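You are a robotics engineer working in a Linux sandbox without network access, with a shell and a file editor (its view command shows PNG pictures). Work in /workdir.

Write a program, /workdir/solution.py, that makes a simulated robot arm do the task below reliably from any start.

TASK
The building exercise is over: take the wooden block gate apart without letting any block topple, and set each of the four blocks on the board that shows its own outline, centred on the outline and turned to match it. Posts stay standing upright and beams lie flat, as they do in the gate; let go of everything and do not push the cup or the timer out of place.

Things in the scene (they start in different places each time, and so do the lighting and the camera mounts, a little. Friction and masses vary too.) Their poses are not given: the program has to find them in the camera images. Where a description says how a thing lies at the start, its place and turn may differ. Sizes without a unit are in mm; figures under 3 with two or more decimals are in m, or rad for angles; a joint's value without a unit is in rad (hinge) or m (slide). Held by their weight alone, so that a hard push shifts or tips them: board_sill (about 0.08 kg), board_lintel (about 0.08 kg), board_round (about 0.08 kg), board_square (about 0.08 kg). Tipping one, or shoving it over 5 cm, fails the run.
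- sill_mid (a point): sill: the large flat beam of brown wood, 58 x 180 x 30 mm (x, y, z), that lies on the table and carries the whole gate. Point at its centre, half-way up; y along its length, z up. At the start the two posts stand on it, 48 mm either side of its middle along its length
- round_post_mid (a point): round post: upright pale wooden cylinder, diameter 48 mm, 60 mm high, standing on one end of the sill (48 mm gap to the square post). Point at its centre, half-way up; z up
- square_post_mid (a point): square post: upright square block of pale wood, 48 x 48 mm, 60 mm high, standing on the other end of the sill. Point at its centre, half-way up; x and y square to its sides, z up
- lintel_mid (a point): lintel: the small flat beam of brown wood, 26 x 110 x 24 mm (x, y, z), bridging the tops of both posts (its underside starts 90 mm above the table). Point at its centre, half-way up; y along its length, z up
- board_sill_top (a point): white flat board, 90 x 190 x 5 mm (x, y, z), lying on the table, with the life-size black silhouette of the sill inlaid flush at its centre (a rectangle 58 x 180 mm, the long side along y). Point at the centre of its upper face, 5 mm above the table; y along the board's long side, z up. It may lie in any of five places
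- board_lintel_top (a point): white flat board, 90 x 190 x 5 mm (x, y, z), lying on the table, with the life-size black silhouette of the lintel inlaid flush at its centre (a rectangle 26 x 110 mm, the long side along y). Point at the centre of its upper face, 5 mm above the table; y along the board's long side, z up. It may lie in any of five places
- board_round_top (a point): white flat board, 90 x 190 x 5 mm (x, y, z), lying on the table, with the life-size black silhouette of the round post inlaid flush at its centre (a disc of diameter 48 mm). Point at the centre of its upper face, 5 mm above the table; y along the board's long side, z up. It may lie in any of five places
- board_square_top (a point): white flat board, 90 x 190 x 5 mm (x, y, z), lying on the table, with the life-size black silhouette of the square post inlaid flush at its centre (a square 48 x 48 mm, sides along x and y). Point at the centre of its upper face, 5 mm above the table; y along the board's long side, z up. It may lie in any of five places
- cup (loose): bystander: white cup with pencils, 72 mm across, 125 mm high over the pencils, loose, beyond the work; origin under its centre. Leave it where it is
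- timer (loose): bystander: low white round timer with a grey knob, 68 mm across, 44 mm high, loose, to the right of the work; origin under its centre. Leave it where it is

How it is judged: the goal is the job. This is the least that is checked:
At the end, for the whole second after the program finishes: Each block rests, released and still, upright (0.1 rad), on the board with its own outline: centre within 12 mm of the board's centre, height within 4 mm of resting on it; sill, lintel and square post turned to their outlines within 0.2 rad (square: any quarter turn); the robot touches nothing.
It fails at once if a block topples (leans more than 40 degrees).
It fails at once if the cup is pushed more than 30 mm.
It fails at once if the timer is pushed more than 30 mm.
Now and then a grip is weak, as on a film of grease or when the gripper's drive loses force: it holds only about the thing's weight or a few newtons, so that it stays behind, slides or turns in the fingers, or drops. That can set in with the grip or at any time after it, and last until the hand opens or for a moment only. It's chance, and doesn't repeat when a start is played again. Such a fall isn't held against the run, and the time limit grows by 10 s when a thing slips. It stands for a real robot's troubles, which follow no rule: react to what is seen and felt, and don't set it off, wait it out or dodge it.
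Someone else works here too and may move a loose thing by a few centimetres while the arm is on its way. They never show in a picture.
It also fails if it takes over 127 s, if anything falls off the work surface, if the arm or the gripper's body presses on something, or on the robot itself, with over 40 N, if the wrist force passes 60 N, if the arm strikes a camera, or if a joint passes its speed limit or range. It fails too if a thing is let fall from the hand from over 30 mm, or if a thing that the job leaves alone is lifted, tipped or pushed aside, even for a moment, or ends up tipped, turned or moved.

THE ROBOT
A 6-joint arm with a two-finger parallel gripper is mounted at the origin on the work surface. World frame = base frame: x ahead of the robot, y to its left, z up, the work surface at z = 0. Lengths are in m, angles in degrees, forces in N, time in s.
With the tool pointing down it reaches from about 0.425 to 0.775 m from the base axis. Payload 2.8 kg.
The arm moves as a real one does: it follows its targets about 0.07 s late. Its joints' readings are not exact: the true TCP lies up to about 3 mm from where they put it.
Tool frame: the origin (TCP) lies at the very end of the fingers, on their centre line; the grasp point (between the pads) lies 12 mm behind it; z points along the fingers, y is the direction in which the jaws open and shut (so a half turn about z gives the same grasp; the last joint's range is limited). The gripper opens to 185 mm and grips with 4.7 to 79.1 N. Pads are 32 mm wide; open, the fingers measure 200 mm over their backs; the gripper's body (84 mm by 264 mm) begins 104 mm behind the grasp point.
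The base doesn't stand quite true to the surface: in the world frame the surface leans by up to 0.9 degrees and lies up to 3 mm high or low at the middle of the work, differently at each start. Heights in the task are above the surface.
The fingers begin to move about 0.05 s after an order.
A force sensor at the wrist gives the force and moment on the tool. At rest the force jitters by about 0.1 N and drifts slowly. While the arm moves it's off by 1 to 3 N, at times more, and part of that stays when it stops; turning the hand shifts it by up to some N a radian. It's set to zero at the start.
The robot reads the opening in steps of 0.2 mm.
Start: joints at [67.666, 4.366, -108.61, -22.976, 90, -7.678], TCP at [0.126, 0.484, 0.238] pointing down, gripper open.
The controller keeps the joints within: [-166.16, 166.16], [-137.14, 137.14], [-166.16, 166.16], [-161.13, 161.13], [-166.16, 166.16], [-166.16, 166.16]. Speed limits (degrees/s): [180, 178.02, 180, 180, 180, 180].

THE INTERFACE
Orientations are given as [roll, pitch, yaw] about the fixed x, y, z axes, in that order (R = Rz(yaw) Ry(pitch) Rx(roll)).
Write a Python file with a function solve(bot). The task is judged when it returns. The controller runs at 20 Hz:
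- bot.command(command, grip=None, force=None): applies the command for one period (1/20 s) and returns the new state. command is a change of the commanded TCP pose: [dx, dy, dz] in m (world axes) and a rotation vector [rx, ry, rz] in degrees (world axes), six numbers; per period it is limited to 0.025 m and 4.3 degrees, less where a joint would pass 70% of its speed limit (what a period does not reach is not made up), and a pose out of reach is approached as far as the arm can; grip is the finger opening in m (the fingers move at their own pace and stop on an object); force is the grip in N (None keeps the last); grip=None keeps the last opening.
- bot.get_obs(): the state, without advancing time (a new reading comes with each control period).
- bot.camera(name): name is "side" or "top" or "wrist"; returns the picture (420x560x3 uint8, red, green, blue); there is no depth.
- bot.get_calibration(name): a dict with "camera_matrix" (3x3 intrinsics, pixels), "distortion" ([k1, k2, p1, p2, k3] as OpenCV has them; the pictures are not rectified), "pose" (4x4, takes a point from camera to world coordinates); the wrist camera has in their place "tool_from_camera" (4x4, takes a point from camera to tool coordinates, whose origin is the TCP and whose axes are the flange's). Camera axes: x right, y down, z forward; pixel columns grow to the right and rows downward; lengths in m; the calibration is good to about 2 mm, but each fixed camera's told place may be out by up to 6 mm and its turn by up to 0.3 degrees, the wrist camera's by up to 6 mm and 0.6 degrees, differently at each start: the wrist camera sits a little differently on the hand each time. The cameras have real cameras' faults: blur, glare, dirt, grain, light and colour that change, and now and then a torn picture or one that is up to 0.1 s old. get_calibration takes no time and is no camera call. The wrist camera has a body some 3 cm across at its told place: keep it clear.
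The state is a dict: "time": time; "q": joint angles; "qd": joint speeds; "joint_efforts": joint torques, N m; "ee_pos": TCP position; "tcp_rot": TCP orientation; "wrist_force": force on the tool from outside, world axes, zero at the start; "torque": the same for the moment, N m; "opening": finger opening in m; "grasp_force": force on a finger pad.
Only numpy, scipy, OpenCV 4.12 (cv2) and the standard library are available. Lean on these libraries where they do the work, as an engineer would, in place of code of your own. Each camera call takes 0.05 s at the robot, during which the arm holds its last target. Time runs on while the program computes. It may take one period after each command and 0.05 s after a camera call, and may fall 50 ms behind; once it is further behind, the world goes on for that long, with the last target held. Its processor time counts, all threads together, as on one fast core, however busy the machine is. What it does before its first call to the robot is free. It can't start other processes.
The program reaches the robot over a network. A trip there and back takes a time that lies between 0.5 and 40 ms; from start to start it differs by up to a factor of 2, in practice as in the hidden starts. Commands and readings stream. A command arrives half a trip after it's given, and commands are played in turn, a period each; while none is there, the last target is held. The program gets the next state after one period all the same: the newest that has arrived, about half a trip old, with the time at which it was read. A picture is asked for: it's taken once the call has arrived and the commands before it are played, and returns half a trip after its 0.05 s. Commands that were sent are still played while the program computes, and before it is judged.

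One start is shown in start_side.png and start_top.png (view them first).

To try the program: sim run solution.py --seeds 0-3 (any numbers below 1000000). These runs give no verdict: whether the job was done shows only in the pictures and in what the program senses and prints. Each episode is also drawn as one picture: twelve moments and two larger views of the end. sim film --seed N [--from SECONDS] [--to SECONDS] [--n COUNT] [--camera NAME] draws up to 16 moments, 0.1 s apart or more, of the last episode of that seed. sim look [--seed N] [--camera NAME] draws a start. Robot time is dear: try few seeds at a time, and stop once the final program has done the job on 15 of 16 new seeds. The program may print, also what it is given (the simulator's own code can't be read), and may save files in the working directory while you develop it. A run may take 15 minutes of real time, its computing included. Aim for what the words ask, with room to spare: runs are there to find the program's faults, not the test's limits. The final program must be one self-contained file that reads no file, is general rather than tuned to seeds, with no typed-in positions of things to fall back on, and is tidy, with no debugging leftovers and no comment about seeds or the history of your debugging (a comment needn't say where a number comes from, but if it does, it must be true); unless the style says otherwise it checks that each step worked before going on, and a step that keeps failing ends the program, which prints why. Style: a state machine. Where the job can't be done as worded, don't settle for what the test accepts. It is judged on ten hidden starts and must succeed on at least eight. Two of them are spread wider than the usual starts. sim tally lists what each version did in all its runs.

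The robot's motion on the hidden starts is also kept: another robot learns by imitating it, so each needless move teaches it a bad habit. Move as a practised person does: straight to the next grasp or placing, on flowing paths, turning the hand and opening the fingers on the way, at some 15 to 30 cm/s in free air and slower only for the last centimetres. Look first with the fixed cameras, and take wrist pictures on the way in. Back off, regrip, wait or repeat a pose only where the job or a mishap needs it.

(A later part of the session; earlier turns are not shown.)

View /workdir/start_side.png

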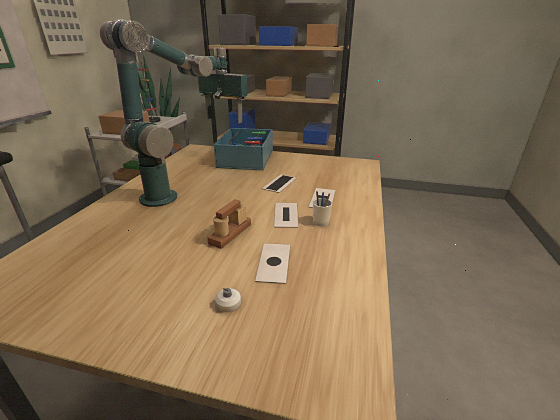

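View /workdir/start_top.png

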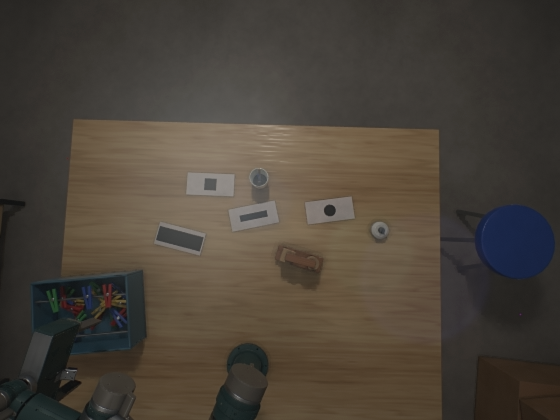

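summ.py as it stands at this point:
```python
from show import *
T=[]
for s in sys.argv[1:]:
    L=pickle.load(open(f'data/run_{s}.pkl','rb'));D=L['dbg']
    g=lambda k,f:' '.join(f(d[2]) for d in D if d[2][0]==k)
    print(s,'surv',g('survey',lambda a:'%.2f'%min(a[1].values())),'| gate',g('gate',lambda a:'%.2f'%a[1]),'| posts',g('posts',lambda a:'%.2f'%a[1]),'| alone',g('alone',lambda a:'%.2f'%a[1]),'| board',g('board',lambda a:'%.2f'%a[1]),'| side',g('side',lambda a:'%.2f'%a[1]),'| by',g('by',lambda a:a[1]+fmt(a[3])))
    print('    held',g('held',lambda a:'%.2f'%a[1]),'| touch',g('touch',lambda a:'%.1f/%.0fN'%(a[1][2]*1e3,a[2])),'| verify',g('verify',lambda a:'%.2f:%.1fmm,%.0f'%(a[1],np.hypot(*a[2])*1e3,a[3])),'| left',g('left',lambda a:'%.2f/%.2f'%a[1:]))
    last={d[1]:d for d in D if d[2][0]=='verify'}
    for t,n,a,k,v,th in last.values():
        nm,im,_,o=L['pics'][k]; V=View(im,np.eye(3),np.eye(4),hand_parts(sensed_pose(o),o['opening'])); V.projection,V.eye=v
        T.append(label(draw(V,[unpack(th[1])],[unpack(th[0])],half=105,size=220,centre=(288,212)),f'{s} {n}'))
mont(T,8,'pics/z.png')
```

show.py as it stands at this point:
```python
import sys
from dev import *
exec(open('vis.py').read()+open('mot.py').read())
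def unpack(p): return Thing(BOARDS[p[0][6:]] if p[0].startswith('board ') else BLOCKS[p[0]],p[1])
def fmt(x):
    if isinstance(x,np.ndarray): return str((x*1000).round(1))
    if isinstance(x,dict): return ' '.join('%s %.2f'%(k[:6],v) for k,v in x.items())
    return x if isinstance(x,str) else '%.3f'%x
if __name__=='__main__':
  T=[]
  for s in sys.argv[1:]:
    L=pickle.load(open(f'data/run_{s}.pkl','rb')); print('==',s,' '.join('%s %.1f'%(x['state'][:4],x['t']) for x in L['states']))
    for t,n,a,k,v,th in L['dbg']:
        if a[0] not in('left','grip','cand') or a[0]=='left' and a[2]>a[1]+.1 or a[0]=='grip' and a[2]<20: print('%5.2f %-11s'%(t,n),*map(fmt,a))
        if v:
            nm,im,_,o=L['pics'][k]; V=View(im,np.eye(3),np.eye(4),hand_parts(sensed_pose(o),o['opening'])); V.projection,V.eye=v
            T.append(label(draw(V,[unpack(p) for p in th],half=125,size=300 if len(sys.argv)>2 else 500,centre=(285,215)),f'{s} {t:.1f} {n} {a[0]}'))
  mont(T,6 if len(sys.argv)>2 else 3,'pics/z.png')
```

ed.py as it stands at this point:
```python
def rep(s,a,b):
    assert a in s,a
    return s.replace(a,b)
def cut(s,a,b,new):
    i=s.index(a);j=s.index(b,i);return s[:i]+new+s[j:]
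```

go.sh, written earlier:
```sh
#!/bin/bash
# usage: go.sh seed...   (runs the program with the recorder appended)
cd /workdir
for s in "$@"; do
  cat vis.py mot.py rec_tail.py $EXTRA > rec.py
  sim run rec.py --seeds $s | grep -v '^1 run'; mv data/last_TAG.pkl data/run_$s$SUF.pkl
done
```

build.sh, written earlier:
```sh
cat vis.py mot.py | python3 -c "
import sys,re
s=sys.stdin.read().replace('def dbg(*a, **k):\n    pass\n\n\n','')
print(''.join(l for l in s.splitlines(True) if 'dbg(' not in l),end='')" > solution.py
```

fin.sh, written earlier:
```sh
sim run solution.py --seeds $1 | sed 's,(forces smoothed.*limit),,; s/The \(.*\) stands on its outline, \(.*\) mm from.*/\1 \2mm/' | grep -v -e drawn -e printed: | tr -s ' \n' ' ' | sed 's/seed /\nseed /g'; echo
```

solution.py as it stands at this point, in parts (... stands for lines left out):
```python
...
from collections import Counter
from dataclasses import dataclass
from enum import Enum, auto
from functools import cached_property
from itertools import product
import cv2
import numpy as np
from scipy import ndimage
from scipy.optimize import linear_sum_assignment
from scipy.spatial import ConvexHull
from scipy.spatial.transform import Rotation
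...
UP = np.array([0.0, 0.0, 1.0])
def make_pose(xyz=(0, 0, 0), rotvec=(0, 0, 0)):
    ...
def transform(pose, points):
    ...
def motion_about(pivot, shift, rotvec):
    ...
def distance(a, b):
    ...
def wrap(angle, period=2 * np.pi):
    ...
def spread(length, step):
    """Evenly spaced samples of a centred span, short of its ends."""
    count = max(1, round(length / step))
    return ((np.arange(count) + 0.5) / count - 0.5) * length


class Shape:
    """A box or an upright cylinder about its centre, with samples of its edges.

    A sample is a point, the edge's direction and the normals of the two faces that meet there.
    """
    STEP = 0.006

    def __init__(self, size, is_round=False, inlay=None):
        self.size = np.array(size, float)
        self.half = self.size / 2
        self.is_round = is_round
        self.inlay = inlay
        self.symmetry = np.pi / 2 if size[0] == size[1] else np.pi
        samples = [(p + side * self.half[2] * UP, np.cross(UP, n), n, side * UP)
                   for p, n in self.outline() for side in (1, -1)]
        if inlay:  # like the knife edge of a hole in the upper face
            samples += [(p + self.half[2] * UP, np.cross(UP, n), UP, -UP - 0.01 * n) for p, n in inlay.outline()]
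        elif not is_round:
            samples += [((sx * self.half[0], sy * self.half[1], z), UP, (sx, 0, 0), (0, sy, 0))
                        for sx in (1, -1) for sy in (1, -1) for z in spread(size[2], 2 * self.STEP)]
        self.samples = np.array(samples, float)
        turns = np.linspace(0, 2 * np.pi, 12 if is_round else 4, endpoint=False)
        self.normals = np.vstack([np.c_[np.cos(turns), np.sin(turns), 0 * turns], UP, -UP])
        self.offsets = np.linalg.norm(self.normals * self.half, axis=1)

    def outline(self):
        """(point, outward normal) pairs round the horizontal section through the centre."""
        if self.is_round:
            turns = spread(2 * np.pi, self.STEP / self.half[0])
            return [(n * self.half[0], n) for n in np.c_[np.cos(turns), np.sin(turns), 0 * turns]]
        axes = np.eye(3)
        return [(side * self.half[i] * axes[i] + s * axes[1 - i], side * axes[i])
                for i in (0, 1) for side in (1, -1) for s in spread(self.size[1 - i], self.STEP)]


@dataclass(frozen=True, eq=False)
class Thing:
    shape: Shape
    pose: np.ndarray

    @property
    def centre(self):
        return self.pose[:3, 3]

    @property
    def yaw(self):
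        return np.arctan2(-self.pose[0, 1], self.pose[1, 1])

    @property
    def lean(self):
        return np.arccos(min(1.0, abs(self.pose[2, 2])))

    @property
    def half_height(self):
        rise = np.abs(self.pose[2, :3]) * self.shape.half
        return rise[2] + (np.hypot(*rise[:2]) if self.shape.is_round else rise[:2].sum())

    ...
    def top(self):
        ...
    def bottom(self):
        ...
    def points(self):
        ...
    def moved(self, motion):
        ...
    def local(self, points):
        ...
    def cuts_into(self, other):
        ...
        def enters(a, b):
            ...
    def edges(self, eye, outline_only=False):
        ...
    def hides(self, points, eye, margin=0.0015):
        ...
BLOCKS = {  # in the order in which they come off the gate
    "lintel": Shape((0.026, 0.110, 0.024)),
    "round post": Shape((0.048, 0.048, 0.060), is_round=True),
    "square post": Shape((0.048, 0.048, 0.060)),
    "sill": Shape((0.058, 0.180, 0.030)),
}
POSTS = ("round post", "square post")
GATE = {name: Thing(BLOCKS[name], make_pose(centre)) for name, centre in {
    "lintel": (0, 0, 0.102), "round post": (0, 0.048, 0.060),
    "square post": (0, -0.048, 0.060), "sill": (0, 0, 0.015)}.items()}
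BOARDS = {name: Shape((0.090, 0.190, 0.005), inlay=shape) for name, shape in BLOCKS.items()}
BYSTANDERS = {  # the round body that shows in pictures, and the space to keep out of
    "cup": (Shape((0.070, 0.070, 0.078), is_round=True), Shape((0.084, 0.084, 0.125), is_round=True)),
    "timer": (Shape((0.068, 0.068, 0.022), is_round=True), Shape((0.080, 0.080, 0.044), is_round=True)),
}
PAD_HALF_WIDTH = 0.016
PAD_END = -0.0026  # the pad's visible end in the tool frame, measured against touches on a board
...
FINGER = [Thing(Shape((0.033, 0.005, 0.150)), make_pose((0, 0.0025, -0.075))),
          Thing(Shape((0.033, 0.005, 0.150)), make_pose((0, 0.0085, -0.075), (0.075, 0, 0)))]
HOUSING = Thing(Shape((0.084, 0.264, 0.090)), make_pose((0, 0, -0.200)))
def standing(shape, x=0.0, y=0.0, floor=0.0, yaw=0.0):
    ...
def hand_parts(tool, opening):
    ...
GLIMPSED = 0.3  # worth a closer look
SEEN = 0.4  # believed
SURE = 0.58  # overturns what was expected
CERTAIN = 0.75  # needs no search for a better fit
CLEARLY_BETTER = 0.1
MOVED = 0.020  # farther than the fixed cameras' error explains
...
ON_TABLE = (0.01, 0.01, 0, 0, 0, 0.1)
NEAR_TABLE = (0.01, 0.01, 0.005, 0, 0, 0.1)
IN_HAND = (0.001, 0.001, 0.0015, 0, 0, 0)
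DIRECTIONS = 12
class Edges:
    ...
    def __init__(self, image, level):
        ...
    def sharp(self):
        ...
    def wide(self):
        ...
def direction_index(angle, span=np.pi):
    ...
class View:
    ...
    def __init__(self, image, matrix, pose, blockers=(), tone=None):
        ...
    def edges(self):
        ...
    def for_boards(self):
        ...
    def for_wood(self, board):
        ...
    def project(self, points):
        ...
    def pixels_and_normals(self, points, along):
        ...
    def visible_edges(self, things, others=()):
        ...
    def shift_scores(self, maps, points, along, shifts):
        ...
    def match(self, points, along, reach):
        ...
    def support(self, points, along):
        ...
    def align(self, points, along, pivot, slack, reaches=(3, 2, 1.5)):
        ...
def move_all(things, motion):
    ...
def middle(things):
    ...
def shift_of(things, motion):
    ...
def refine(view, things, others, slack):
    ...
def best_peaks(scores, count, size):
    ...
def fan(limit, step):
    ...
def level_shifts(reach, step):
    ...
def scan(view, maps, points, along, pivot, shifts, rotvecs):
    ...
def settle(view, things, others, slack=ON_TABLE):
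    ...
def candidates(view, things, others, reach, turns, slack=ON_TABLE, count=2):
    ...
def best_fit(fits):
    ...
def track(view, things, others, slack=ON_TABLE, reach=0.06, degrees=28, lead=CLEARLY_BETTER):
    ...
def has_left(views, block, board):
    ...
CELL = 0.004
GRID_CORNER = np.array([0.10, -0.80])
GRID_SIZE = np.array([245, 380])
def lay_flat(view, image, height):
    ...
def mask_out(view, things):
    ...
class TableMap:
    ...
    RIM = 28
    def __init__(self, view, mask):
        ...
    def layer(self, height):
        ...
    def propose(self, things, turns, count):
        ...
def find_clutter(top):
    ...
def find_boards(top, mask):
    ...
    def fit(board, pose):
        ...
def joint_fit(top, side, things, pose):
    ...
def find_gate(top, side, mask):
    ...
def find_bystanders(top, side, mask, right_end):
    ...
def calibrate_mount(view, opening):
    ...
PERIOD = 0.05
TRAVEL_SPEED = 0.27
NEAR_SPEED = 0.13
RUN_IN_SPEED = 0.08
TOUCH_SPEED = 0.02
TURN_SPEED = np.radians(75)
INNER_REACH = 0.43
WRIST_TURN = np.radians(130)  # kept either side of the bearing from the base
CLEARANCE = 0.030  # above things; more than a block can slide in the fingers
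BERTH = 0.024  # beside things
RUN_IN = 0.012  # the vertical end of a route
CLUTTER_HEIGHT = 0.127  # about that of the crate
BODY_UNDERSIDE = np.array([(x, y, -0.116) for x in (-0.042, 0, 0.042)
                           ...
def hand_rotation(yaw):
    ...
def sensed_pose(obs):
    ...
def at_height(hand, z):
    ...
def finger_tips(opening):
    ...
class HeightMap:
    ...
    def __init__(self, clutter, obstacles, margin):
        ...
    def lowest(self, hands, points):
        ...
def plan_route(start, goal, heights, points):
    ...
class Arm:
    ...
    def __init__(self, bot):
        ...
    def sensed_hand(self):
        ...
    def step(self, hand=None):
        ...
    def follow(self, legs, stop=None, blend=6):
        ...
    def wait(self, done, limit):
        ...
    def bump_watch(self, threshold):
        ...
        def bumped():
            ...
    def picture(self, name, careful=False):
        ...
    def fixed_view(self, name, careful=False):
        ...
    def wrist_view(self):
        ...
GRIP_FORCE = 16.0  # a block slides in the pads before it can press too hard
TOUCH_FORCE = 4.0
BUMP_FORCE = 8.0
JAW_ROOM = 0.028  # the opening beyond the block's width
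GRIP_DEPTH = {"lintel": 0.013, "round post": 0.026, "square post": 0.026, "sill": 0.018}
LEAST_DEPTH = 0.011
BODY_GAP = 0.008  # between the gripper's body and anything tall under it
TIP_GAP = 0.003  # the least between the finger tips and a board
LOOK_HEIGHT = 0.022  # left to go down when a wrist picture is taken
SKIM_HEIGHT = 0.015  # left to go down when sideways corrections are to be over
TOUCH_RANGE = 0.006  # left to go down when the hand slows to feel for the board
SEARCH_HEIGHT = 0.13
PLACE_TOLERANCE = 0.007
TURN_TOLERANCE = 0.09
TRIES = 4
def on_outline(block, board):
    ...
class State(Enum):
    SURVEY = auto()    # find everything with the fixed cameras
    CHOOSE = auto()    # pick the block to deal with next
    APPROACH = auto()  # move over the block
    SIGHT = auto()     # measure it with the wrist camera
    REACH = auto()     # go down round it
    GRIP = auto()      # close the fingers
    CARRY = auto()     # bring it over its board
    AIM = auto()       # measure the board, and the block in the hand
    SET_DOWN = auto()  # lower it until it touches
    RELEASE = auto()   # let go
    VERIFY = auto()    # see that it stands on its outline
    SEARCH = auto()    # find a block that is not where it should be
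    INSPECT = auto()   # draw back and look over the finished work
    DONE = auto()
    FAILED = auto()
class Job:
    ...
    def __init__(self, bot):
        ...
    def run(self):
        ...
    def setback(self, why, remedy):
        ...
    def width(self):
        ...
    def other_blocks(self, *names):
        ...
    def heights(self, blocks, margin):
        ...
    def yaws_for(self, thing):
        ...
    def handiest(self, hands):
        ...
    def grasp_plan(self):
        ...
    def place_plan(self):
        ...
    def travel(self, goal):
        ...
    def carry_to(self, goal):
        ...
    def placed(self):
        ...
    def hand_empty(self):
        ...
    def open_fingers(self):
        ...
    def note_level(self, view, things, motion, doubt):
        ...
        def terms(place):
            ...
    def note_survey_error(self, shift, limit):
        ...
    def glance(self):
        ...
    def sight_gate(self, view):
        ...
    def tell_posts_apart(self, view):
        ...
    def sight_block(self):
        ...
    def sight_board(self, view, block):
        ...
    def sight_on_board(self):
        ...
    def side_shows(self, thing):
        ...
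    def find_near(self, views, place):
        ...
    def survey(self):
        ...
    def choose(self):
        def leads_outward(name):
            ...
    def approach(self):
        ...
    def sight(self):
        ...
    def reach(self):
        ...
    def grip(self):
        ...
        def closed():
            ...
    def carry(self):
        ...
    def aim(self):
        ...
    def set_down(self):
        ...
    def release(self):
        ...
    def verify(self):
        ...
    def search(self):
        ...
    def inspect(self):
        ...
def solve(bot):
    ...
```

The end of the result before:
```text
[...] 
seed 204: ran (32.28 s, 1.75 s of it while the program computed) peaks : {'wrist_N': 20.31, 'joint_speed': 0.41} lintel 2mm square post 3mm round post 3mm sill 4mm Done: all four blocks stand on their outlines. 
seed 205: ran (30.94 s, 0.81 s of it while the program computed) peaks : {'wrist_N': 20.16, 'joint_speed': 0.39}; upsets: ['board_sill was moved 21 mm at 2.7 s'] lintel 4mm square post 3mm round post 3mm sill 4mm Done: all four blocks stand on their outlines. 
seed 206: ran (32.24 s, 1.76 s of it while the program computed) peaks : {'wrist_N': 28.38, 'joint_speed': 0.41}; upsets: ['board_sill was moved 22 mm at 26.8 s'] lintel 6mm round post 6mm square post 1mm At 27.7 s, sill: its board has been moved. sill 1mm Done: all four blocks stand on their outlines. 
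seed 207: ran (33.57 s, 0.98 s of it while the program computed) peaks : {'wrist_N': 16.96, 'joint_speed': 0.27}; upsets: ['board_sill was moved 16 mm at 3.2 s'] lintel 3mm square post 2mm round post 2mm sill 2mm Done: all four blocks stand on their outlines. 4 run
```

```bash
cd /workdir; a=$(sim film --seed 201 --from 3.3 --to 4.3 --n 6 --camera wrist | cut -d' ' -f2); b=$(sim film --seed 201 --from 28.3 --to 29.4 --n 6 --camera wrist| cut -d' ' -f2); sim tally | tail -3; ./go.sh 201 206 | grep -v stands; python3 summ.py 201 206; python3 show.py 206 | grep -v -e level -e posts; cp pics/z.png pics/z2.png; python3 -c "
import cv2,numpy as np;cv2.imwrite('pics/z.png',np.vstack([cv2.imread('$a'),cv2.imread('$b')]))"
```

View /workdir/pics/z.png

```text
version 12, solution.py: 3 runs, on seeds 1,108-109; peak wrist force 20 N, highest fall 0 mm, largest shift of a thing to be left alone 0 mm
version 13, rec.py: 1 runs, on seeds 109; peak wrist force 15 N, highest fall 0 mm, largest shift of a thing to be left alone 0 mm
version 14, solution.py as it stands: 8 runs, on seeds 200-207; peak wrist force 28 N, highest fall 0 mm, largest shift of a thing to be left alone 0 mm
seed 201: ran (30.97 s, 1.45 s of it while the program computed)
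  peaks : {'wrist_N': 17.86, 'joint_speed': 0.46}
    Done: all four blocks stand on their outlines.
seed 206: ran (32.57 s, 1.93 s of it while the program computed)
  peaks : {'wrist_N': 26.61, 'joint_speed': 0.42}; upsets: ['board_sill was moved 22 mm at 27.1 s']
    At 28.0 s, sill: its board has been moved.
    Done: all four blocks stand on their outlines.
201 surv 0.61 | gate 0.48 0.53 0.59 | posts 0.06 0.21 | alone 0.63 0.54 0.51 0.74 | board 0.89 0.78 0.89 0.90 0.88 0.90 0.69 0.61 | side  | by 
    held 0.71 0.82 0.89 0.78 | touch 0.4/14N -0.4/11N -0.3/14N 0.9/12N | verify 0.76:2.5mm,-1 0.89:2.5mm,-0 0.82:2.6mm,0 0.83:3.7mm,1 | left 0.76/0.00 0.73/0.00 0.58/0.54
206 surv 0.60 | gate 0.51 0.52 0.51 | posts 0.10 0.23 | alone 0.55 0.45 0.50 0.57 | board 0.82 0.62 0.73 0.80 0.72 0.67 0.76 0.75 0.36 0.73 | side  | by 
    held 0.24 0.59 0.71 0.33 | touch 2.7/23N 0.9/14N 1.0/23N 0.6/22N | verify 0.41:1.5mm,-1 0.42:4.0mm,0 0.49:1.3mm,-0 0.50:0.9mm,0 | left 0.75/0.00 0.74/0.00 0.69/0.00
== 206 surv 0.0 choo 0.0 appr 0.0 sigh 4.8 reac 4.9 grip 5.5 carr 5.8 aim 7.5 set_ 7.5 rele 8.6 veri 8.8 choo 8.9 appr 8.9 sigh 10.6 reac 10.7 grip 11.5 carr 11.8 aim 14.0 set_ 14.1 rele 15.0 veri 15.2 choo 15.3 appr 15.3 sigh 18.1 reac 18.2 grip 19.0 carr 19.3 aim 21.1 set_ 21.1 rele 22.1 veri 22.3 choo 22.3 appr 22.3 sigh 24.4 reac 24.4 grip 25.3 carr 25.6 aim 27.9 carr 28.0 aim 28.7 set_ 28.8 rele 30.0 veri 30.2 choo 30.3 insp 30.3
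 0.00 None        survey gate 0.67 cup an 0.60 finger 0.94 [ 2.6 -0.1  3.5]
 4.86 lintel      gate 0.508 [ 3.3 -5.6  0.3]
 4.86 lintel      alone 0.547 [0.3 0.1 0. ]
 5.80 lintel      grip 25.993 16.153
 7.53 lintel      board 0.824 [-2.1  1.9 -6.4]
 7.53 lintel      held 0.238 0.000 0.000
 8.58 lintel      touch [1.9 0.1 2.7] 22.726
 8.91 lintel      board 0.623 [-0.5 -0.8 -0.6]
 8.91 lintel      verify 0.405 [ 1.1 -1. ] -0.859
10.67 round post  gate 0.523 [ 0.7 -2.4 -4.2]
10.67 round post  alone 0.448 [-0.2 -0.9  0. ]
11.77 round post  grip 47.685 15.991
14.09 round post  board 0.734 [4.7 1.6 0.2]
14.09 round post  held 0.589 0.000 0.000
14.94 round post  touch [1.5 1.3 0.9] 14.446
15.27 round post  board 0.797 [-0.9 -0.3  0.3]
15.27 round post  verify 0.425 [3.9 0.6] 0.000
18.21 square post gate 0.510 [-1.5  0.2 -0.5]
18.21 square post alone 0.497 [-0.  0.  0.]
19.32 square post grip 48.059 15.931
21.14 square post board 0.721 [-6.4 -2.8 -1.3]
21.14 square post held 0.712 0.000 0.000
22.01 square post touch [ 1.7 -1.4  1. ] 23.248
22.34 square post board 0.670 [ 0.3 -0.4  0.9]
22.34 square post verify 0.490 [ 0.  -1.3] -0.084
24.44 sill        alone 0.567 [ 1.5 -0.   0. ]
25.62 sill        grip 57.970 15.980
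28.00 sill        board 0.756 [-4.2 26.2  0. ]
28.75 sill        board 0.754 [0.1 0.  0. ]
28.75 sill        held 0.332 0.000 0.000
29.95 sill        touch [1.6 1.5 0.6] 22.227
30.27 sill        board 0.365 [-0.7 -0.1  0. ]
30.27 sill        board 0.726 [-0.6  0.1  0. ]
30.27 sill        verify 0.503 [0.3 0.9] 0.112
```

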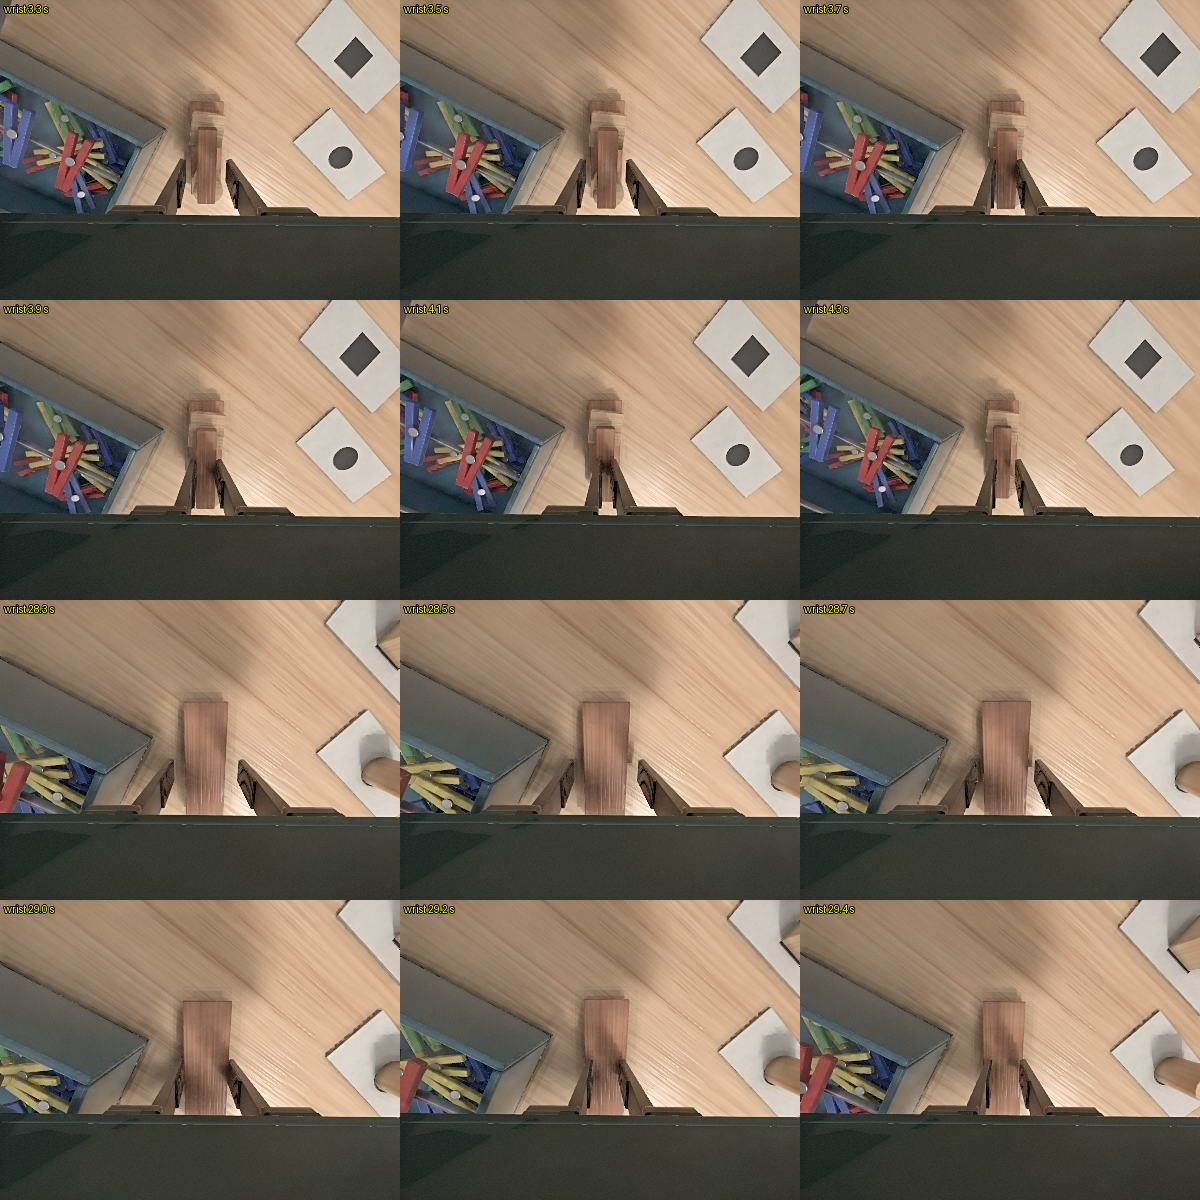

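```bash
cd /workdir; python3 - <<'E'
from ed import *
s=open('vis.py').read()
s=cut(s,"    @property\n    def lean(","    @property\n    def half_height","")
open('vis.py','w').write(s)
E
sh build.sh; sed -n '1,200p;385,490p' solution.py
```

```text
"""Take the block gate apart and set each block on the board that shows its outline.

Things are found by fitting the edges of their known shapes to the pictures: roughly with
the fixed cameras, then closely with the wrist camera just above each grasp and placing.
A state machine (class Job) runs the work. Lengths are in m and angles in rad.
"""
from collections import Counter
from dataclasses import dataclass
from enum import Enum, auto
from functools import cached_property
from itertools import product

import cv2
import numpy as np
from scipy import ndimage
from scipy.optimize import linear_sum_assignment
from scipy.spatial import ConvexHull
from scipy.spatial.transform import Rotation

cv2.setNumThreads(1)

# ---------------------------------------------------------------------------- geometry

UP = np.array([0.0, 0.0, 1.0])


def make_pose(xyz=(0, 0, 0), rotvec=(0, 0, 0)):
    pose = np.eye(4)
    pose[:3, :3] = cv2.Rodrigues(np.array(rotvec, float))[0]
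    pose[:3, 3] = xyz
    return pose


def transform(pose, points):
    return points @ pose[:3, :3].T + pose[:3, 3]


def motion_about(pivot, shift, rotvec):
    """The rigid motion that turns about a pivot and then shifts."""
    return make_pose(pivot + shift, rotvec) @ make_pose(-pivot)


def distance(a, b):
    """Horizontal distance."""
    return np.hypot(a[0] - b[0], a[1] - b[1])


def wrap(angle, period=2 * np.pi):
    return (angle + period / 2) % period - period / 2


def spread(length, step):
    """Evenly spaced samples of a centred span, short of its ends."""
    count = max(1, round(length / step))
    return ((np.arange(count) + 0.5) / count - 0.5) * length


class Shape:
    """A box or an upright cylinder about its centre, with samples of its edges.

    A sample is a point, the edge's direction and the normals of the two faces that meet there.
    """
    STEP = 0.006

    def __init__(self, size, is_round=False, inlay=None):
        self.size = np.array(size, float)
        self.half = self.size / 2
        self.is_round = is_round
        self.inlay = inlay
        self.symmetry = np.pi / 2 if size[0] == size[1] else np.pi
        samples = [(p + side * self.half[2] * UP, np.cross(UP, n), n, side * UP)
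                   for p, n in self.outline() for side in (1, -1)]
        if inlay:  # like the knife edge of a hole in the upper face
            samples += [(p + self.half[2] * UP, np.cross(UP, n), UP, -UP - 0.01 * n) for p, n in inlay.outline()]
        elif not is_round:
            samples += [((sx * self.half[0], sy * self.half[1], z), UP, (sx, 0, 0), (0, sy, 0))
                        for sx in (1, -1) for sy in (1, -1) for z in spread(size[2], 2 * self.STEP)]
        self.samples = np.array(samples, float)
        turns = np.linspace(0, 2 * np.pi, 12 if is_round else 4, endpoint=False)
        self.normals = np.vstack([np.c_[np.cos(turns), np.sin(turns), 0 * turns], UP, -UP])
        self.offsets = np.linalg.norm(self.normals * self.half, axis=1)

    def outline(self):
        """(point, outward normal) pairs round the horizontal section through the centre."""
        if self.is_round:
            turns = spread(2 * np.pi, self.STEP / self.half[0])
            return [(n * self.half[0], n) for n in np.c_[np.cos(turns), np.sin(turns), 0 * turns]]
        axes = np.eye(3)
        return [(side * self.half[i] * axes[i] + s * axes[1 - i], side * axes[i])
                for i in (0, 1) for side in (1, -1) for s in spread(self.size[1 - i], self.STEP)]


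@dataclass(frozen=True, eq=False)
class Thing:
    shape: Shape
    pose: np.ndarray

    @property
    def centre(self):
        return self.pose[:3, 3]

    @property
    def yaw(self):
        return np.arctan2(-self.pose[0, 1], self.pose[1, 1])

    @property
    def half_height(self):
        rise = np.abs(self.pose[2, :3]) * self.shape.half
        return rise[2] + (np.hypot(*rise[:2]) if self.shape.is_round else rise[:2].sum())

    @property
    def top(self):
        return self.centre[2] + self.half_height

    @property
    def bottom(self):
        return self.centre[2] - self.half_height

    @property
    def points(self):
        return transform(self.pose, self.shape.samples[:, 0])

    def moved(self, motion):
        return Thing(self.shape, motion @ self.pose)

    def local(self, points):
        return (points - self.centre) @ self.pose[:3, :3]

    def cuts_into(self, other):
        """Whether this thing and the other overlap by more than errors of measurement explain."""
        def enters(a, b):
            waist = transform(a.pose, a.shape.samples[:, 0] * (0.8, 0.8, 0))
            return (b.local(waist) @ b.shape.normals.T < b.shape.offsets).all(axis=1).any()
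        return enters(self, other) or enters(other, self)

    def edges(self, eye, outline_only=False):
        """Points and directions of the edges that face the eye, all running the same way round."""
        shape, eye = self.shape, self.local(eye)
        samples = shape.samples
        facing = (np.einsum("nfk,nk->nf", samples[:, 2:], eye - samples[:, 0]) > 0).sum(axis=1)
        samples = samples[facing == 1 if outline_only or shape.inlay else facing > 0]
        radius, away = shape.half[0], np.hypot(*eye[:2])
        if shape.is_round and away > 2 * radius:
            turns = np.arctan2(eye[1], eye[0]) + np.array([1, -1]) * np.arccos(radius / away)
            flanks = [(radius * n + z * UP, UP, n, n) for n in np.c_[np.cos(turns), np.sin(turns), 0 * turns]
                      for z in spread(shape.size[2], 2 * shape.STEP)]
            samples = np.vstack([samples, flanks])
        points, along, outward = samples[:, 0], samples[:, 1], samples[:, 2] + samples[:, 3]
        along = along * np.copysign(1, (np.cross(along, eye - points) * outward).sum(axis=1, keepdims=True))
        return transform(self.pose, points), along @ self.pose[:3, :3].T

    def hides(self, points, eye, margin=0.0015):
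        """Which of the points this thing, grown sideways by a margin, hides from the eye."""
        normals = self.shape.normals
        offsets = self.shape.offsets + np.where(normals[:, 2] == 0, margin, -margin)
        start = self.local(points) @ normals.T
        rate = self.local(eye) @ normals.T - start + 1e-12
        crossing = (offsets - start) / rate
        return np.where(rate < 0, crossing, 0).max(axis=1) < np.where(rate > 0, crossing, 1).min(axis=1)


BLOCKS = {  # in the order in which they come off the gate
    "lintel": Shape((0.026, 0.110, 0.024)),
    "round post": Shape((0.048, 0.048, 0.060), is_round=True),
    "square post": Shape((0.048, 0.048, 0.060)),
    "sill": Shape((0.058, 0.180, 0.030)),
}
POSTS = ("round post", "square post")
GATE = {name: Thing(BLOCKS[name], make_pose(centre)) for name, centre in {
    "lintel": (0, 0, 0.102), "round post": (0, 0.048, 0.060),
    "square post": (0, -0.048, 0.060), "sill": (0, 0, 0.015)}.items()}
BOARDS = {name: Shape((0.090, 0.190, 0.005), inlay=shape) for name, shape in BLOCKS.items()}
BYSTANDERS = {  # the round body that shows in pictures, and the space to keep out of
    "cup": (Shape((0.070, 0.070, 0.078), is_round=True), Shape((0.084, 0.084, 0.125), is_round=True)),
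    "timer": (Shape((0.068, 0.068, 0.022), is_round=True), Shape((0.080, 0.080, 0.044), is_round=True)),
}
PAD_HALF_WIDTH = 0.016
PAD_END = -0.0026  # the pad's visible end in the tool frame, measured against touches on a board
# The hand in the tool frame, as far as it blocks the wrist camera's view.
FINGER = [Thing(Shape((0.033, 0.005, 0.150)), make_pose((0, 0.0025, -0.075))),
          Thing(Shape((0.033, 0.005, 0.150)), make_pose((0, 0.0085, -0.075), (0.075, 0, 0)))]
HOUSING = Thing(Shape((0.084, 0.264, 0.090)), make_pose((0, 0, -0.200)))


def standing(shape, x=0.0, y=0.0, floor=0.0, yaw=0.0):
    return Thing(shape, make_pose((x, y, floor + shape.half[2]), yaw * UP))


def hand_parts(tool, opening):
    """The two fingers and the gripper's body."""
    sides = [make_pose(rotvec=turn * UP) @ make_pose((0, opening / 2, 0)) for turn in (0, np.pi)]
    return [part.moved(tool @ side) for side in sides for part in FINGER] + [HOUSING.moved(tool)]


# ------------------------------------------------------------------------------ vision

# Grades of a fit's support, the share of its edges that a picture bears out.
GLIMPSED = 0.3  # worth a closer look
SEEN = 0.4  # believed
SURE = 0.58  # overturns what was expected


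def shift_of(things, motion):
    return transform(motion, middle(things)) - middle(things)


def refine(view, things, others, slack):
    """Fit a rigid group of things closely. Returns the picture's support and the motion."""
    motion = view.align(*view.visible_edges(things, others), middle(things), slack)
    return view.support(*view.visible_edges(move_all(things, motion), others)), motion


def best_peaks(scores, count, size):
    peaks = np.argwhere(scores == ndimage.maximum_filter(scores, size))
    return peaks[np.argsort(-scores[tuple(peaks.T)])[:count]]


def fan(limit, step):
    """Turns from -limit to limit, both given in degrees."""
    return np.radians(np.arange(-limit, limit + step / 2, step))


def level_shifts(reach, step):
    """A square grid of horizontal shifts."""
    line = np.arange(-reach, reach + step / 2, step)
    return line[:, None, None] * (1, 0, 0) + line[:, None] * (0, 1, 0)


def scan(view, maps, points, along, pivot, shifts, rotvecs):
    """Scores of the edges for each turn about the pivot and each shift."""
    thin = slice(None, None, 1 + len(points) // 130)
    motions = [motion_about(pivot, 0, rotvec) for rotvec in rotvecs]
    return np.array([view.shift_scores(maps, transform(motion, points[thin]), along[thin] @ motion[:3, :3].T, shifts)
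                     for motion in motions])


def settle(view, things, others, slack=ON_TABLE):
    """Fit a rigid group that is up to some millimetres and degrees off. Returns support and motion."""
    points, along = view.visible_edges(things, others)
    if len(points) < 8:
        return 0.0, np.eye(4)
    pivot = middle(things)
    shifts = level_shifts(0.005, 0.00125).reshape(-1, 3)
    if slack[2] > 0.002:
        sight_line = (view.eye - pivot) / (view.eye - pivot)[2]
        shifts = np.vstack([shifts + rise * sight_line for rise in slack[2] * np.linspace(-1.6, 1.6, 5)])
    rotvecs = np.outer(fan(3, 1.5) if slack[5] else [0], UP)
    scores = scan(view, view.edges.sharp, points, along, pivot, shifts, rotvecs)
    scores -= 3 * np.linalg.norm(shifts, axis=1)  # of like matches, the nearest
    turn, shift = np.unravel_index(scores.argmax(), scores.shape)
    rough = motion_about(pivot, shifts[shift], rotvecs[turn])
    points, along = transform(rough, points), along @ rough[:3, :3].T
    motion = view.align(points, along, pivot + shifts[shift], slack) @ rough
    return view.support(*view.visible_edges(move_all(things, motion), others)), motion


def candidates(view, things, others, reach, turns, slack=ON_TABLE, count=2):
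    """The best fits, as (support, motion), of a rigid group within that reach and those turns."""
    points, along = view.visible_edges(things, others)
    if len(points) < 8:
        return []
    pivot = middle(things)
    shifts = level_shifts(reach, CELL)
    rotvecs = np.outer(turns, UP)
    fits = []
    for k, i, j in best_peaks(scan(view, view.edges.wide, points, along, pivot, shifts, rotvecs), count, 5):
        rough = motion_about(pivot, shifts[i, j], rotvecs[k])
        support, fine = settle(view, move_all(things, rough), others, slack)
        fits.append((support, fine @ rough))
    return fits


def best_fit(fits):
    return max(fits, key=lambda fit: fit[0], default=(0.0, np.eye(4)))


def track(view, things, others, slack=ON_TABLE, reach=0.06, degrees=28, lead=CLEARLY_BETTER):
    """Support and motion of a rigid group, which has stayed put unless a fit nearby has that lead."""
    turns = [0.0] if len(things) == 1 and things[0].shape.is_round else fan(degrees, 4)
    stayed = settle(view, things, others, slack)
    if stayed[0] > (CERTAIN if len(things) == 1 else SURE):
        return stayed
    moved = best_fit(candidates(view, things, others, reach, turns, slack))
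    away = np.hypot(*shift_of(things, moved[1])[:2])
    return moved if moved[0] > stayed[0] + lead * min(1.0, away / MOVED) else stayed


def has_left(views, block, board):
    """Whether a view shows the block off its outline clearly better than any shows it on it."""
    on, off = SEEN, 0.0
    for view in views:
        support, motion = track(view, [board], [block], degrees=8)
        if support > SEEN + CLEARLY_BETTER:
            placed = [block.moved(motion)]
            on = max(on, settle(view, placed, [])[0])
            support, motion = track(view, placed, [])
            if np.linalg.norm(shift_of(placed, motion)) > MOVED / 2:
                off = max(off, support)
    return off > max(on, SEEN + CLEARLY_BETTER) + CLEARLY_BETTER


# The grid of maps of the table: rows run along x and columns along y.
CELL = 0.004
GRID_CORNER = np.array([0.10, -0.80])
GRID_SIZE = np.array([245, 380])
```

```bash
cd /workdir; python3 - <<'E'
from ed import *
s=open('vis.py').read()
s=cut(s,"    @property\n    def half_height","    @property\n    def top","").replace("self.half_height","self.shape.half[2]")
s=rep(s,"class Thing:\n",'class Thing:\n    """A shape at a pose."""\n')
open('vis.py','w').write(s)
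E
sh build.sh; grep -c half_height solution.py; md5sum solution.py; sh fin.sh 300-303 | tee o.txt; [ $(grep -c Done o.txt) = 4 ] && sh fin.sh 304-307
```

```text
0
58162d17de033804ef288edd07d413e2  solution.py

seed 300: ran (31.41 s, 1.03 s of it while the program computed) peaks : {'wrist_N': 21.47, 'joint_speed': 0.43}; upsets: ['board_sill was moved 15 mm at 17.8 s'] lintel 3mm square post 2mm round post 2mm sill 2mm Done: all four blocks stand on their outlines. 
seed 301: ran (31.17 s, 1.15 s of it while the program computed) peaks : {'wrist_N': 23.9, 'joint_speed': 0.57}; upsets: ['board_sill was moved 23 mm at 13.4 s'] lintel 3mm round post 2mm square post 1mm sill 4mm Done: all four blocks stand on their outlines. 
seed 302: ran (27.7 s, 0.97 s of it while the program computed) peaks : {'wrist_N': 25.94, 'joint_speed': 0.4}; upsets: ['board_sill was moved 35 mm at 15.4 s'] lintel 3mm square post 2mm round post 2mm sill 2mm Done: all four blocks stand on their outlines. 
seed 303: ran (29.33 s, 1.35 s of it while the program computed) peaks : {'wrist_N': 24.27, 'joint_speed': 0.39} lintel 4mm square post 2mm round post 3mm sill 4mm Done: all four blocks stand on their outlines. 4 run 

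seed 304: ran (35.52 s, 0.99 s of it while the program computed) peaks : {'wrist_N': 17.37, 'joint_speed': 0.36} lintel 3mm square post 2mm round post 3mm sill 2mm Done: all four blocks stand on their outlines. 
seed 305: ran (31.01 s, 1.23 s of it while the program computed) peaks : {'wrist_N': 22.5, 'joint_speed': 0.35}; upsets: ['board_sill was moved 32 mm at 6.5 s'] lintel 2mm round post 3mm square post 1mm sill 2mm Done: all four blocks stand on their outlines. 
seed 306: ran (31.12 s, 1.19 s of it while the program computed) peaks : {'wrist_N': 19.17, 'joint_speed': 0.38}; upsets: ['board_sill was moved 31 mm at 5.5 s'] lintel 3mm round post 4mm square post 2mm sill 2mm Done: all four blocks stand on their outlines. 
seed 307: ran (29.44 s, 1.21 s of it while the program computed) peaks : {'wrist_N': 17.7, 'joint_speed': 0.43} lintel 5mm square post 2mm round post 1mm sill 3mm Done: all four blocks stand on their outlines. 4 run
```

```bash
cd /workdir; sh fin.sh 308-311; sh fin.sh 312-315; sim tally | cut -c1-210; python3 - <<'E'
import cv2,glob,numpy as np
T=[]
for s in range(300,316):
    im=cv2.imread(sorted(glob.glob(f'pics/film_*_{s}.png'))[-1]);t=cv2.resize(im[830:1030,720:1050],None,fx=1.45,fy=1.45,interpolation=cv2.INTER_CUBIC)
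    w=cv2.resize(im[800:1000,260:356],(139,t.shape[0]));t=np.hstack([t,w]);cv2.putText(t,str(s),(4,18),0,.6,(0,0,0),2);T.append(t)
T+=[0*T[0]]*2
cv2.imwrite('pics/z.png',np.vstack([np.hstack(T[i:i+3]) for i in range(0,18,3)]))
E
```

View /workdir/pics/z.png

```text

seed 308: ran (28.2 s, 0.76 s of it while the program computed) peaks : {'wrist_N': 16.86, 'joint_speed': 0.57}; upsets: ['board_sill was moved 21 mm at 6.1 s'] lintel 6mm square post 3mm round post 3mm sill 3mm Done: all four blocks stand on their outlines. 
seed 309: ran (31.2 s, 1.02 s of it while the program computed) peaks : {'wrist_N': 22.19, 'joint_speed': 0.4} lintel 2mm round post 2mm square post 2mm sill 2mm Done: all four blocks stand on their outlines. 
seed 310: ran (34.48 s, 0.91 s of it while the program computed) peaks : {'wrist_N': 28.09, 'joint_speed': 0.46} lintel 2mm round post 2mm square post 1mm sill 2mm Done: all four blocks stand on their outlines. 
seed 311: ran (32.28 s, 1.44 s of it while the program computed) peaks : {'wrist_N': 26.47, 'joint_speed': 0.52} lintel 3mm square post 2mm round post 1mm sill 1mm Done: all four blocks stand on their outlines. 4 run 

seed 312: ran (30.33 s, 1.46 s of it while the program computed) peaks : {'wrist_N': 21.23, 'joint_speed': 0.55}; upsets: ['board_sill was moved 31 mm at 19.7 s'] lintel 2mm square post 1mm round post 2mm sill 4mm Done: all four blocks stand on their outlines. 
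seed 313: ran (29.51 s, 1.56 s of it while the program computed) peaks : {'wrist_N': 25.04, 'joint_speed': 0.44}; upsets: ['board_sill was moved 16 mm at 2.8 s'] lintel 2mm round post 2mm square post 1mm sill 1mm Done: all four blocks stand on their outlines. 
seed 314: ran (33.1 s, 1.13 s of it while the program computed) peaks : {'wrist_N': 23.09, 'joint_speed': 0.41}; upsets: ['board_sill was moved 18 mm at 2.7 s'] lintel 3mm round post 1mm square post 1mm sill 2mm Done: all four blocks stand on their outlines. 
seed 315: ran (32.07 s, 1.29 s of it while the program computed) peaks : {'wrist_N': 21.91, 'joint_speed': 0.36} lintel 5mm square post 2mm round post 3mm sill 4mm Done: all four blocks stand on their outlines. 4 run 
versions 1-4: 18 runs
version 5, rec.py: 2 runs, on seeds 0-1; peak wrist force 21 N, highest fall 1 mm, largest shift of a thing to be left alone 0 mm
version 6, rec.py: 3 runs, on seeds 1-2,5; peak wrist force 24 N, highest fall 0 mm, largest shift of a thing to be left alone 0 mm
version 7, rec.py: 6 runs, on seeds 1,3-4,6-8; peak wrist force 49 N, highest fall 4 mm, largest shift of a thing to be left alone 0 mm
version 8, rec.py: 6 runs, on seeds 3,9-13; peak wrist force 25 N, highest fall 8 mm, largest shift of a thing to be left alone 0 mm
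version 9, rec.py: 2 runs, on seeds 7,13; peak wrist force 21 N, highest fall 10 mm, largest shift of a thing to be left alone 0 mm
version 10, solution.py: 10 runs, on seeds 100-109; peak wrist force 30 N, highest fall 0 mm, largest shift of a thing to be left alone 0 mm
version 11, rec.py: 2 runs, on seeds 108-109; peak wrist force 20 N, highest fall 0 mm, largest shift of a thing to be left alone 0 mm
version 12, solution.py: 3 runs, on seeds 1,108-109; peak wrist force 20 N, highest fall 0 mm, largest shift of a thing to be left alone 0 mm
version 13, rec.py: 1 runs, on seeds 109; peak wrist force 15 N, highest fall 0 mm, largest shift of a thing to be left alone 0 mm
version 14, solution.py: 8 runs, on seeds 200-207; peak wrist force 28 N, highest fall 0 mm, largest shift of a thing to be left alone 0 mm
version 15, rec.py: 2 runs, on seeds 201,206; peak wrist force 27 N, highest fall 0 mm, largest shift of a thing to be left alone 0 mm
version 16, solution.py as it stands: 16 runs, on seeds 300-315; peak wrist force 28 N, highest fall 0 mm, largest shift of a thing to be left alone 0 mm
```

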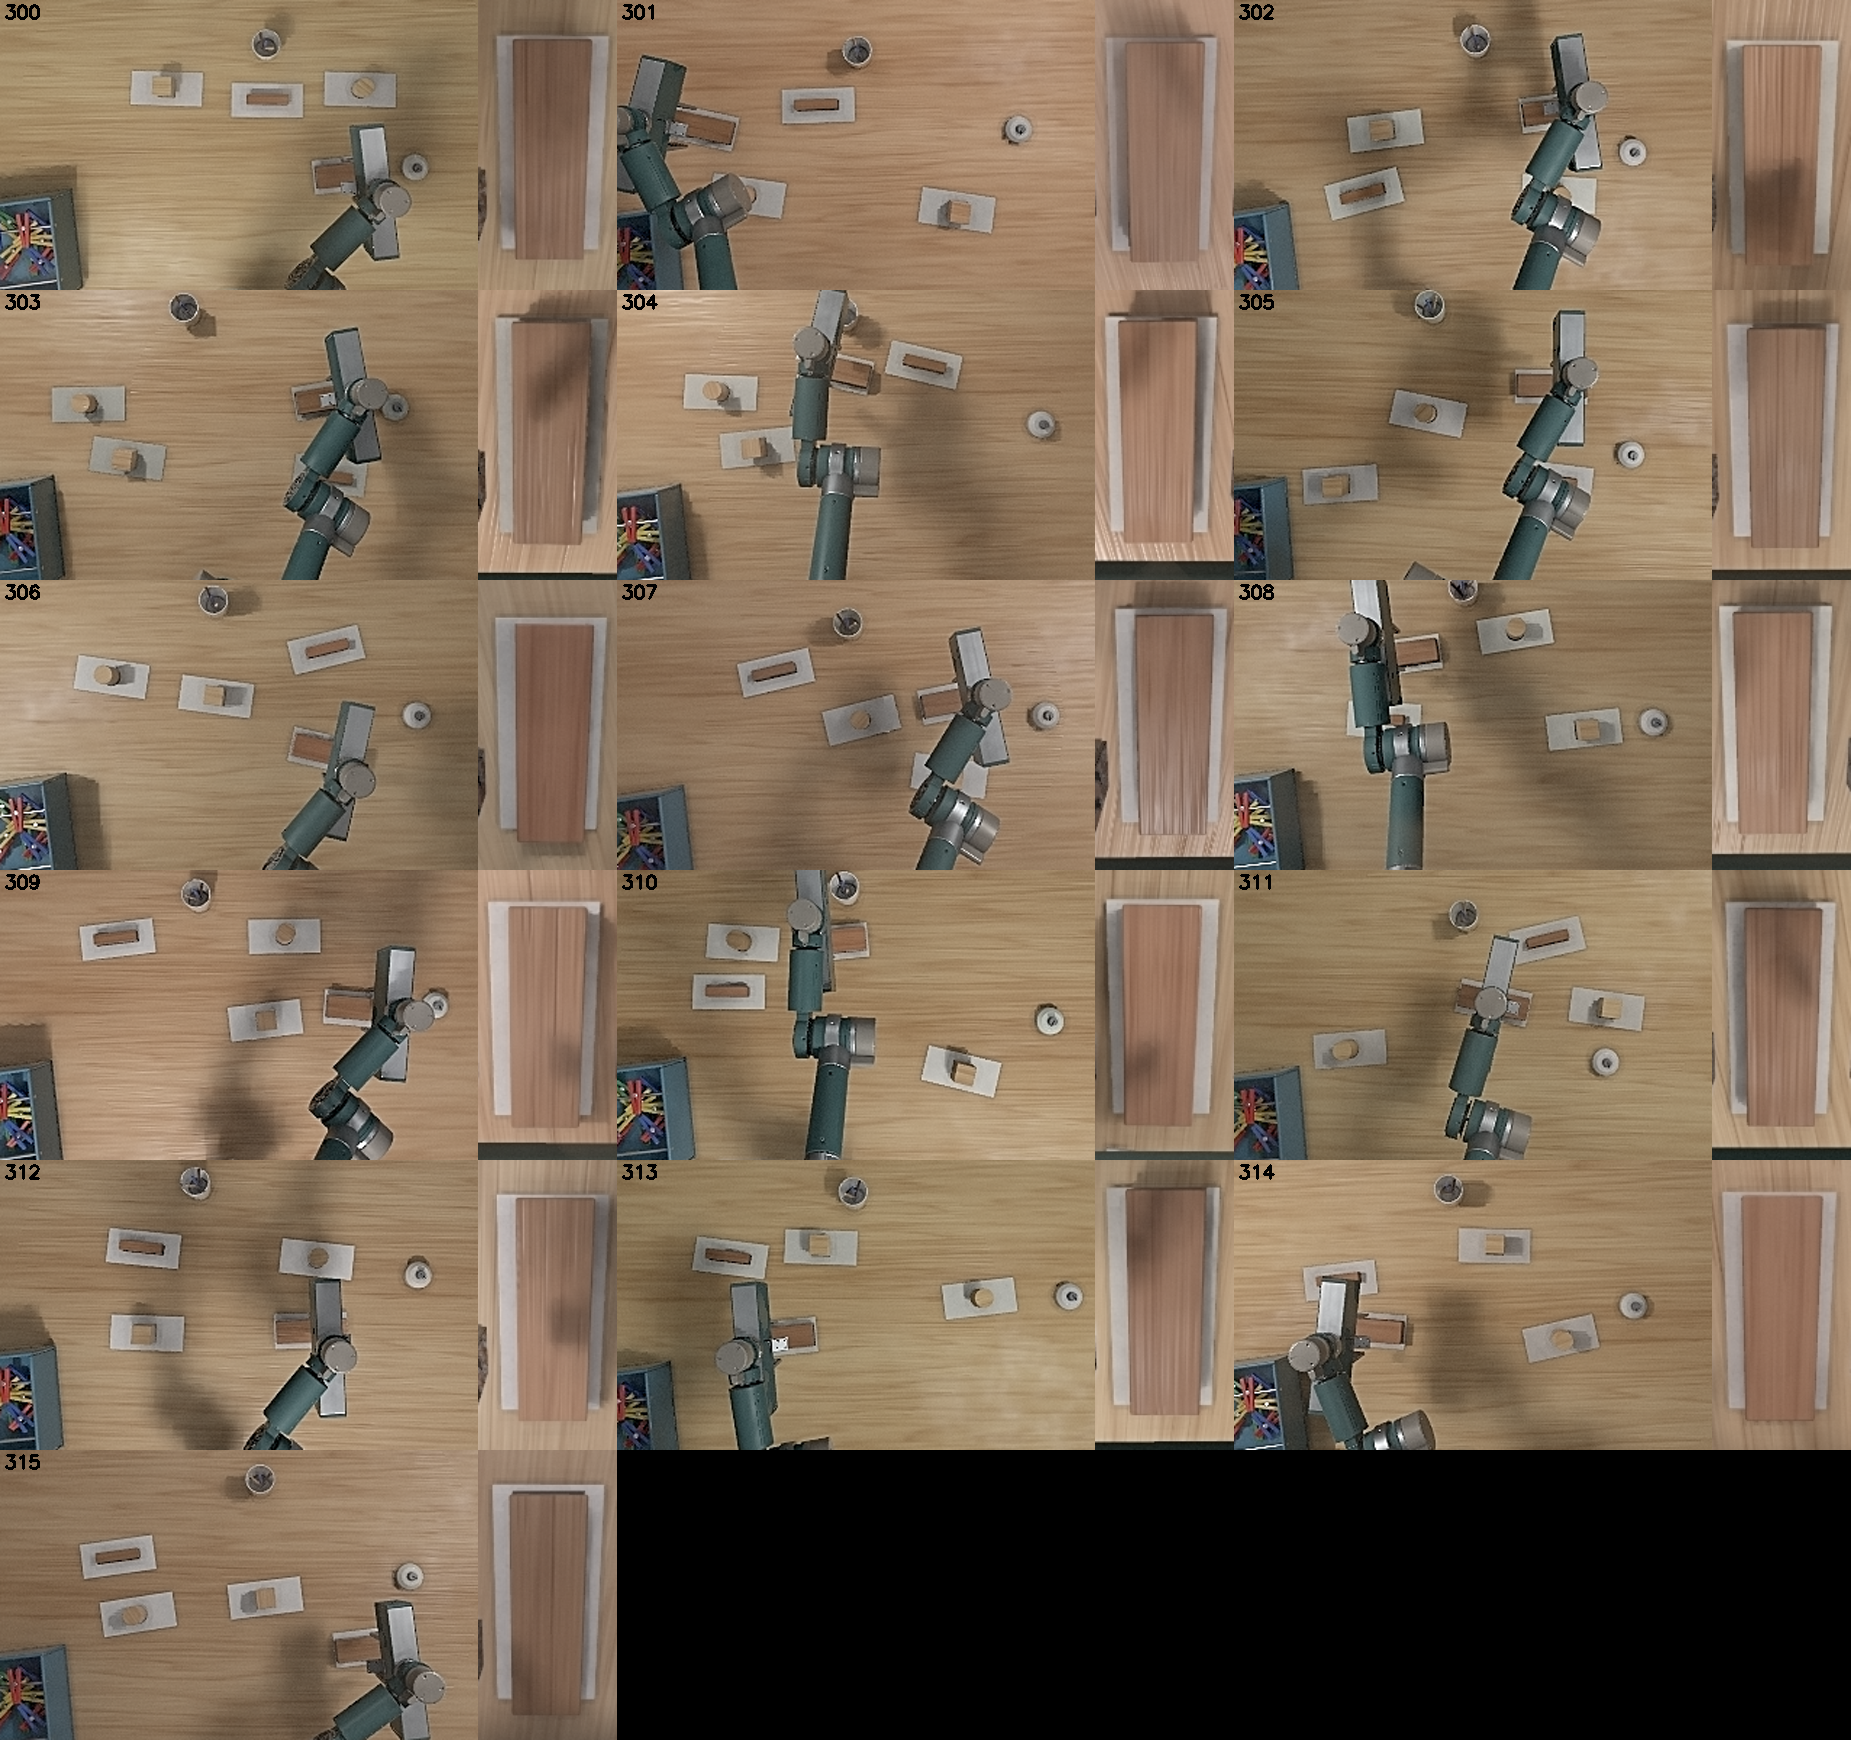

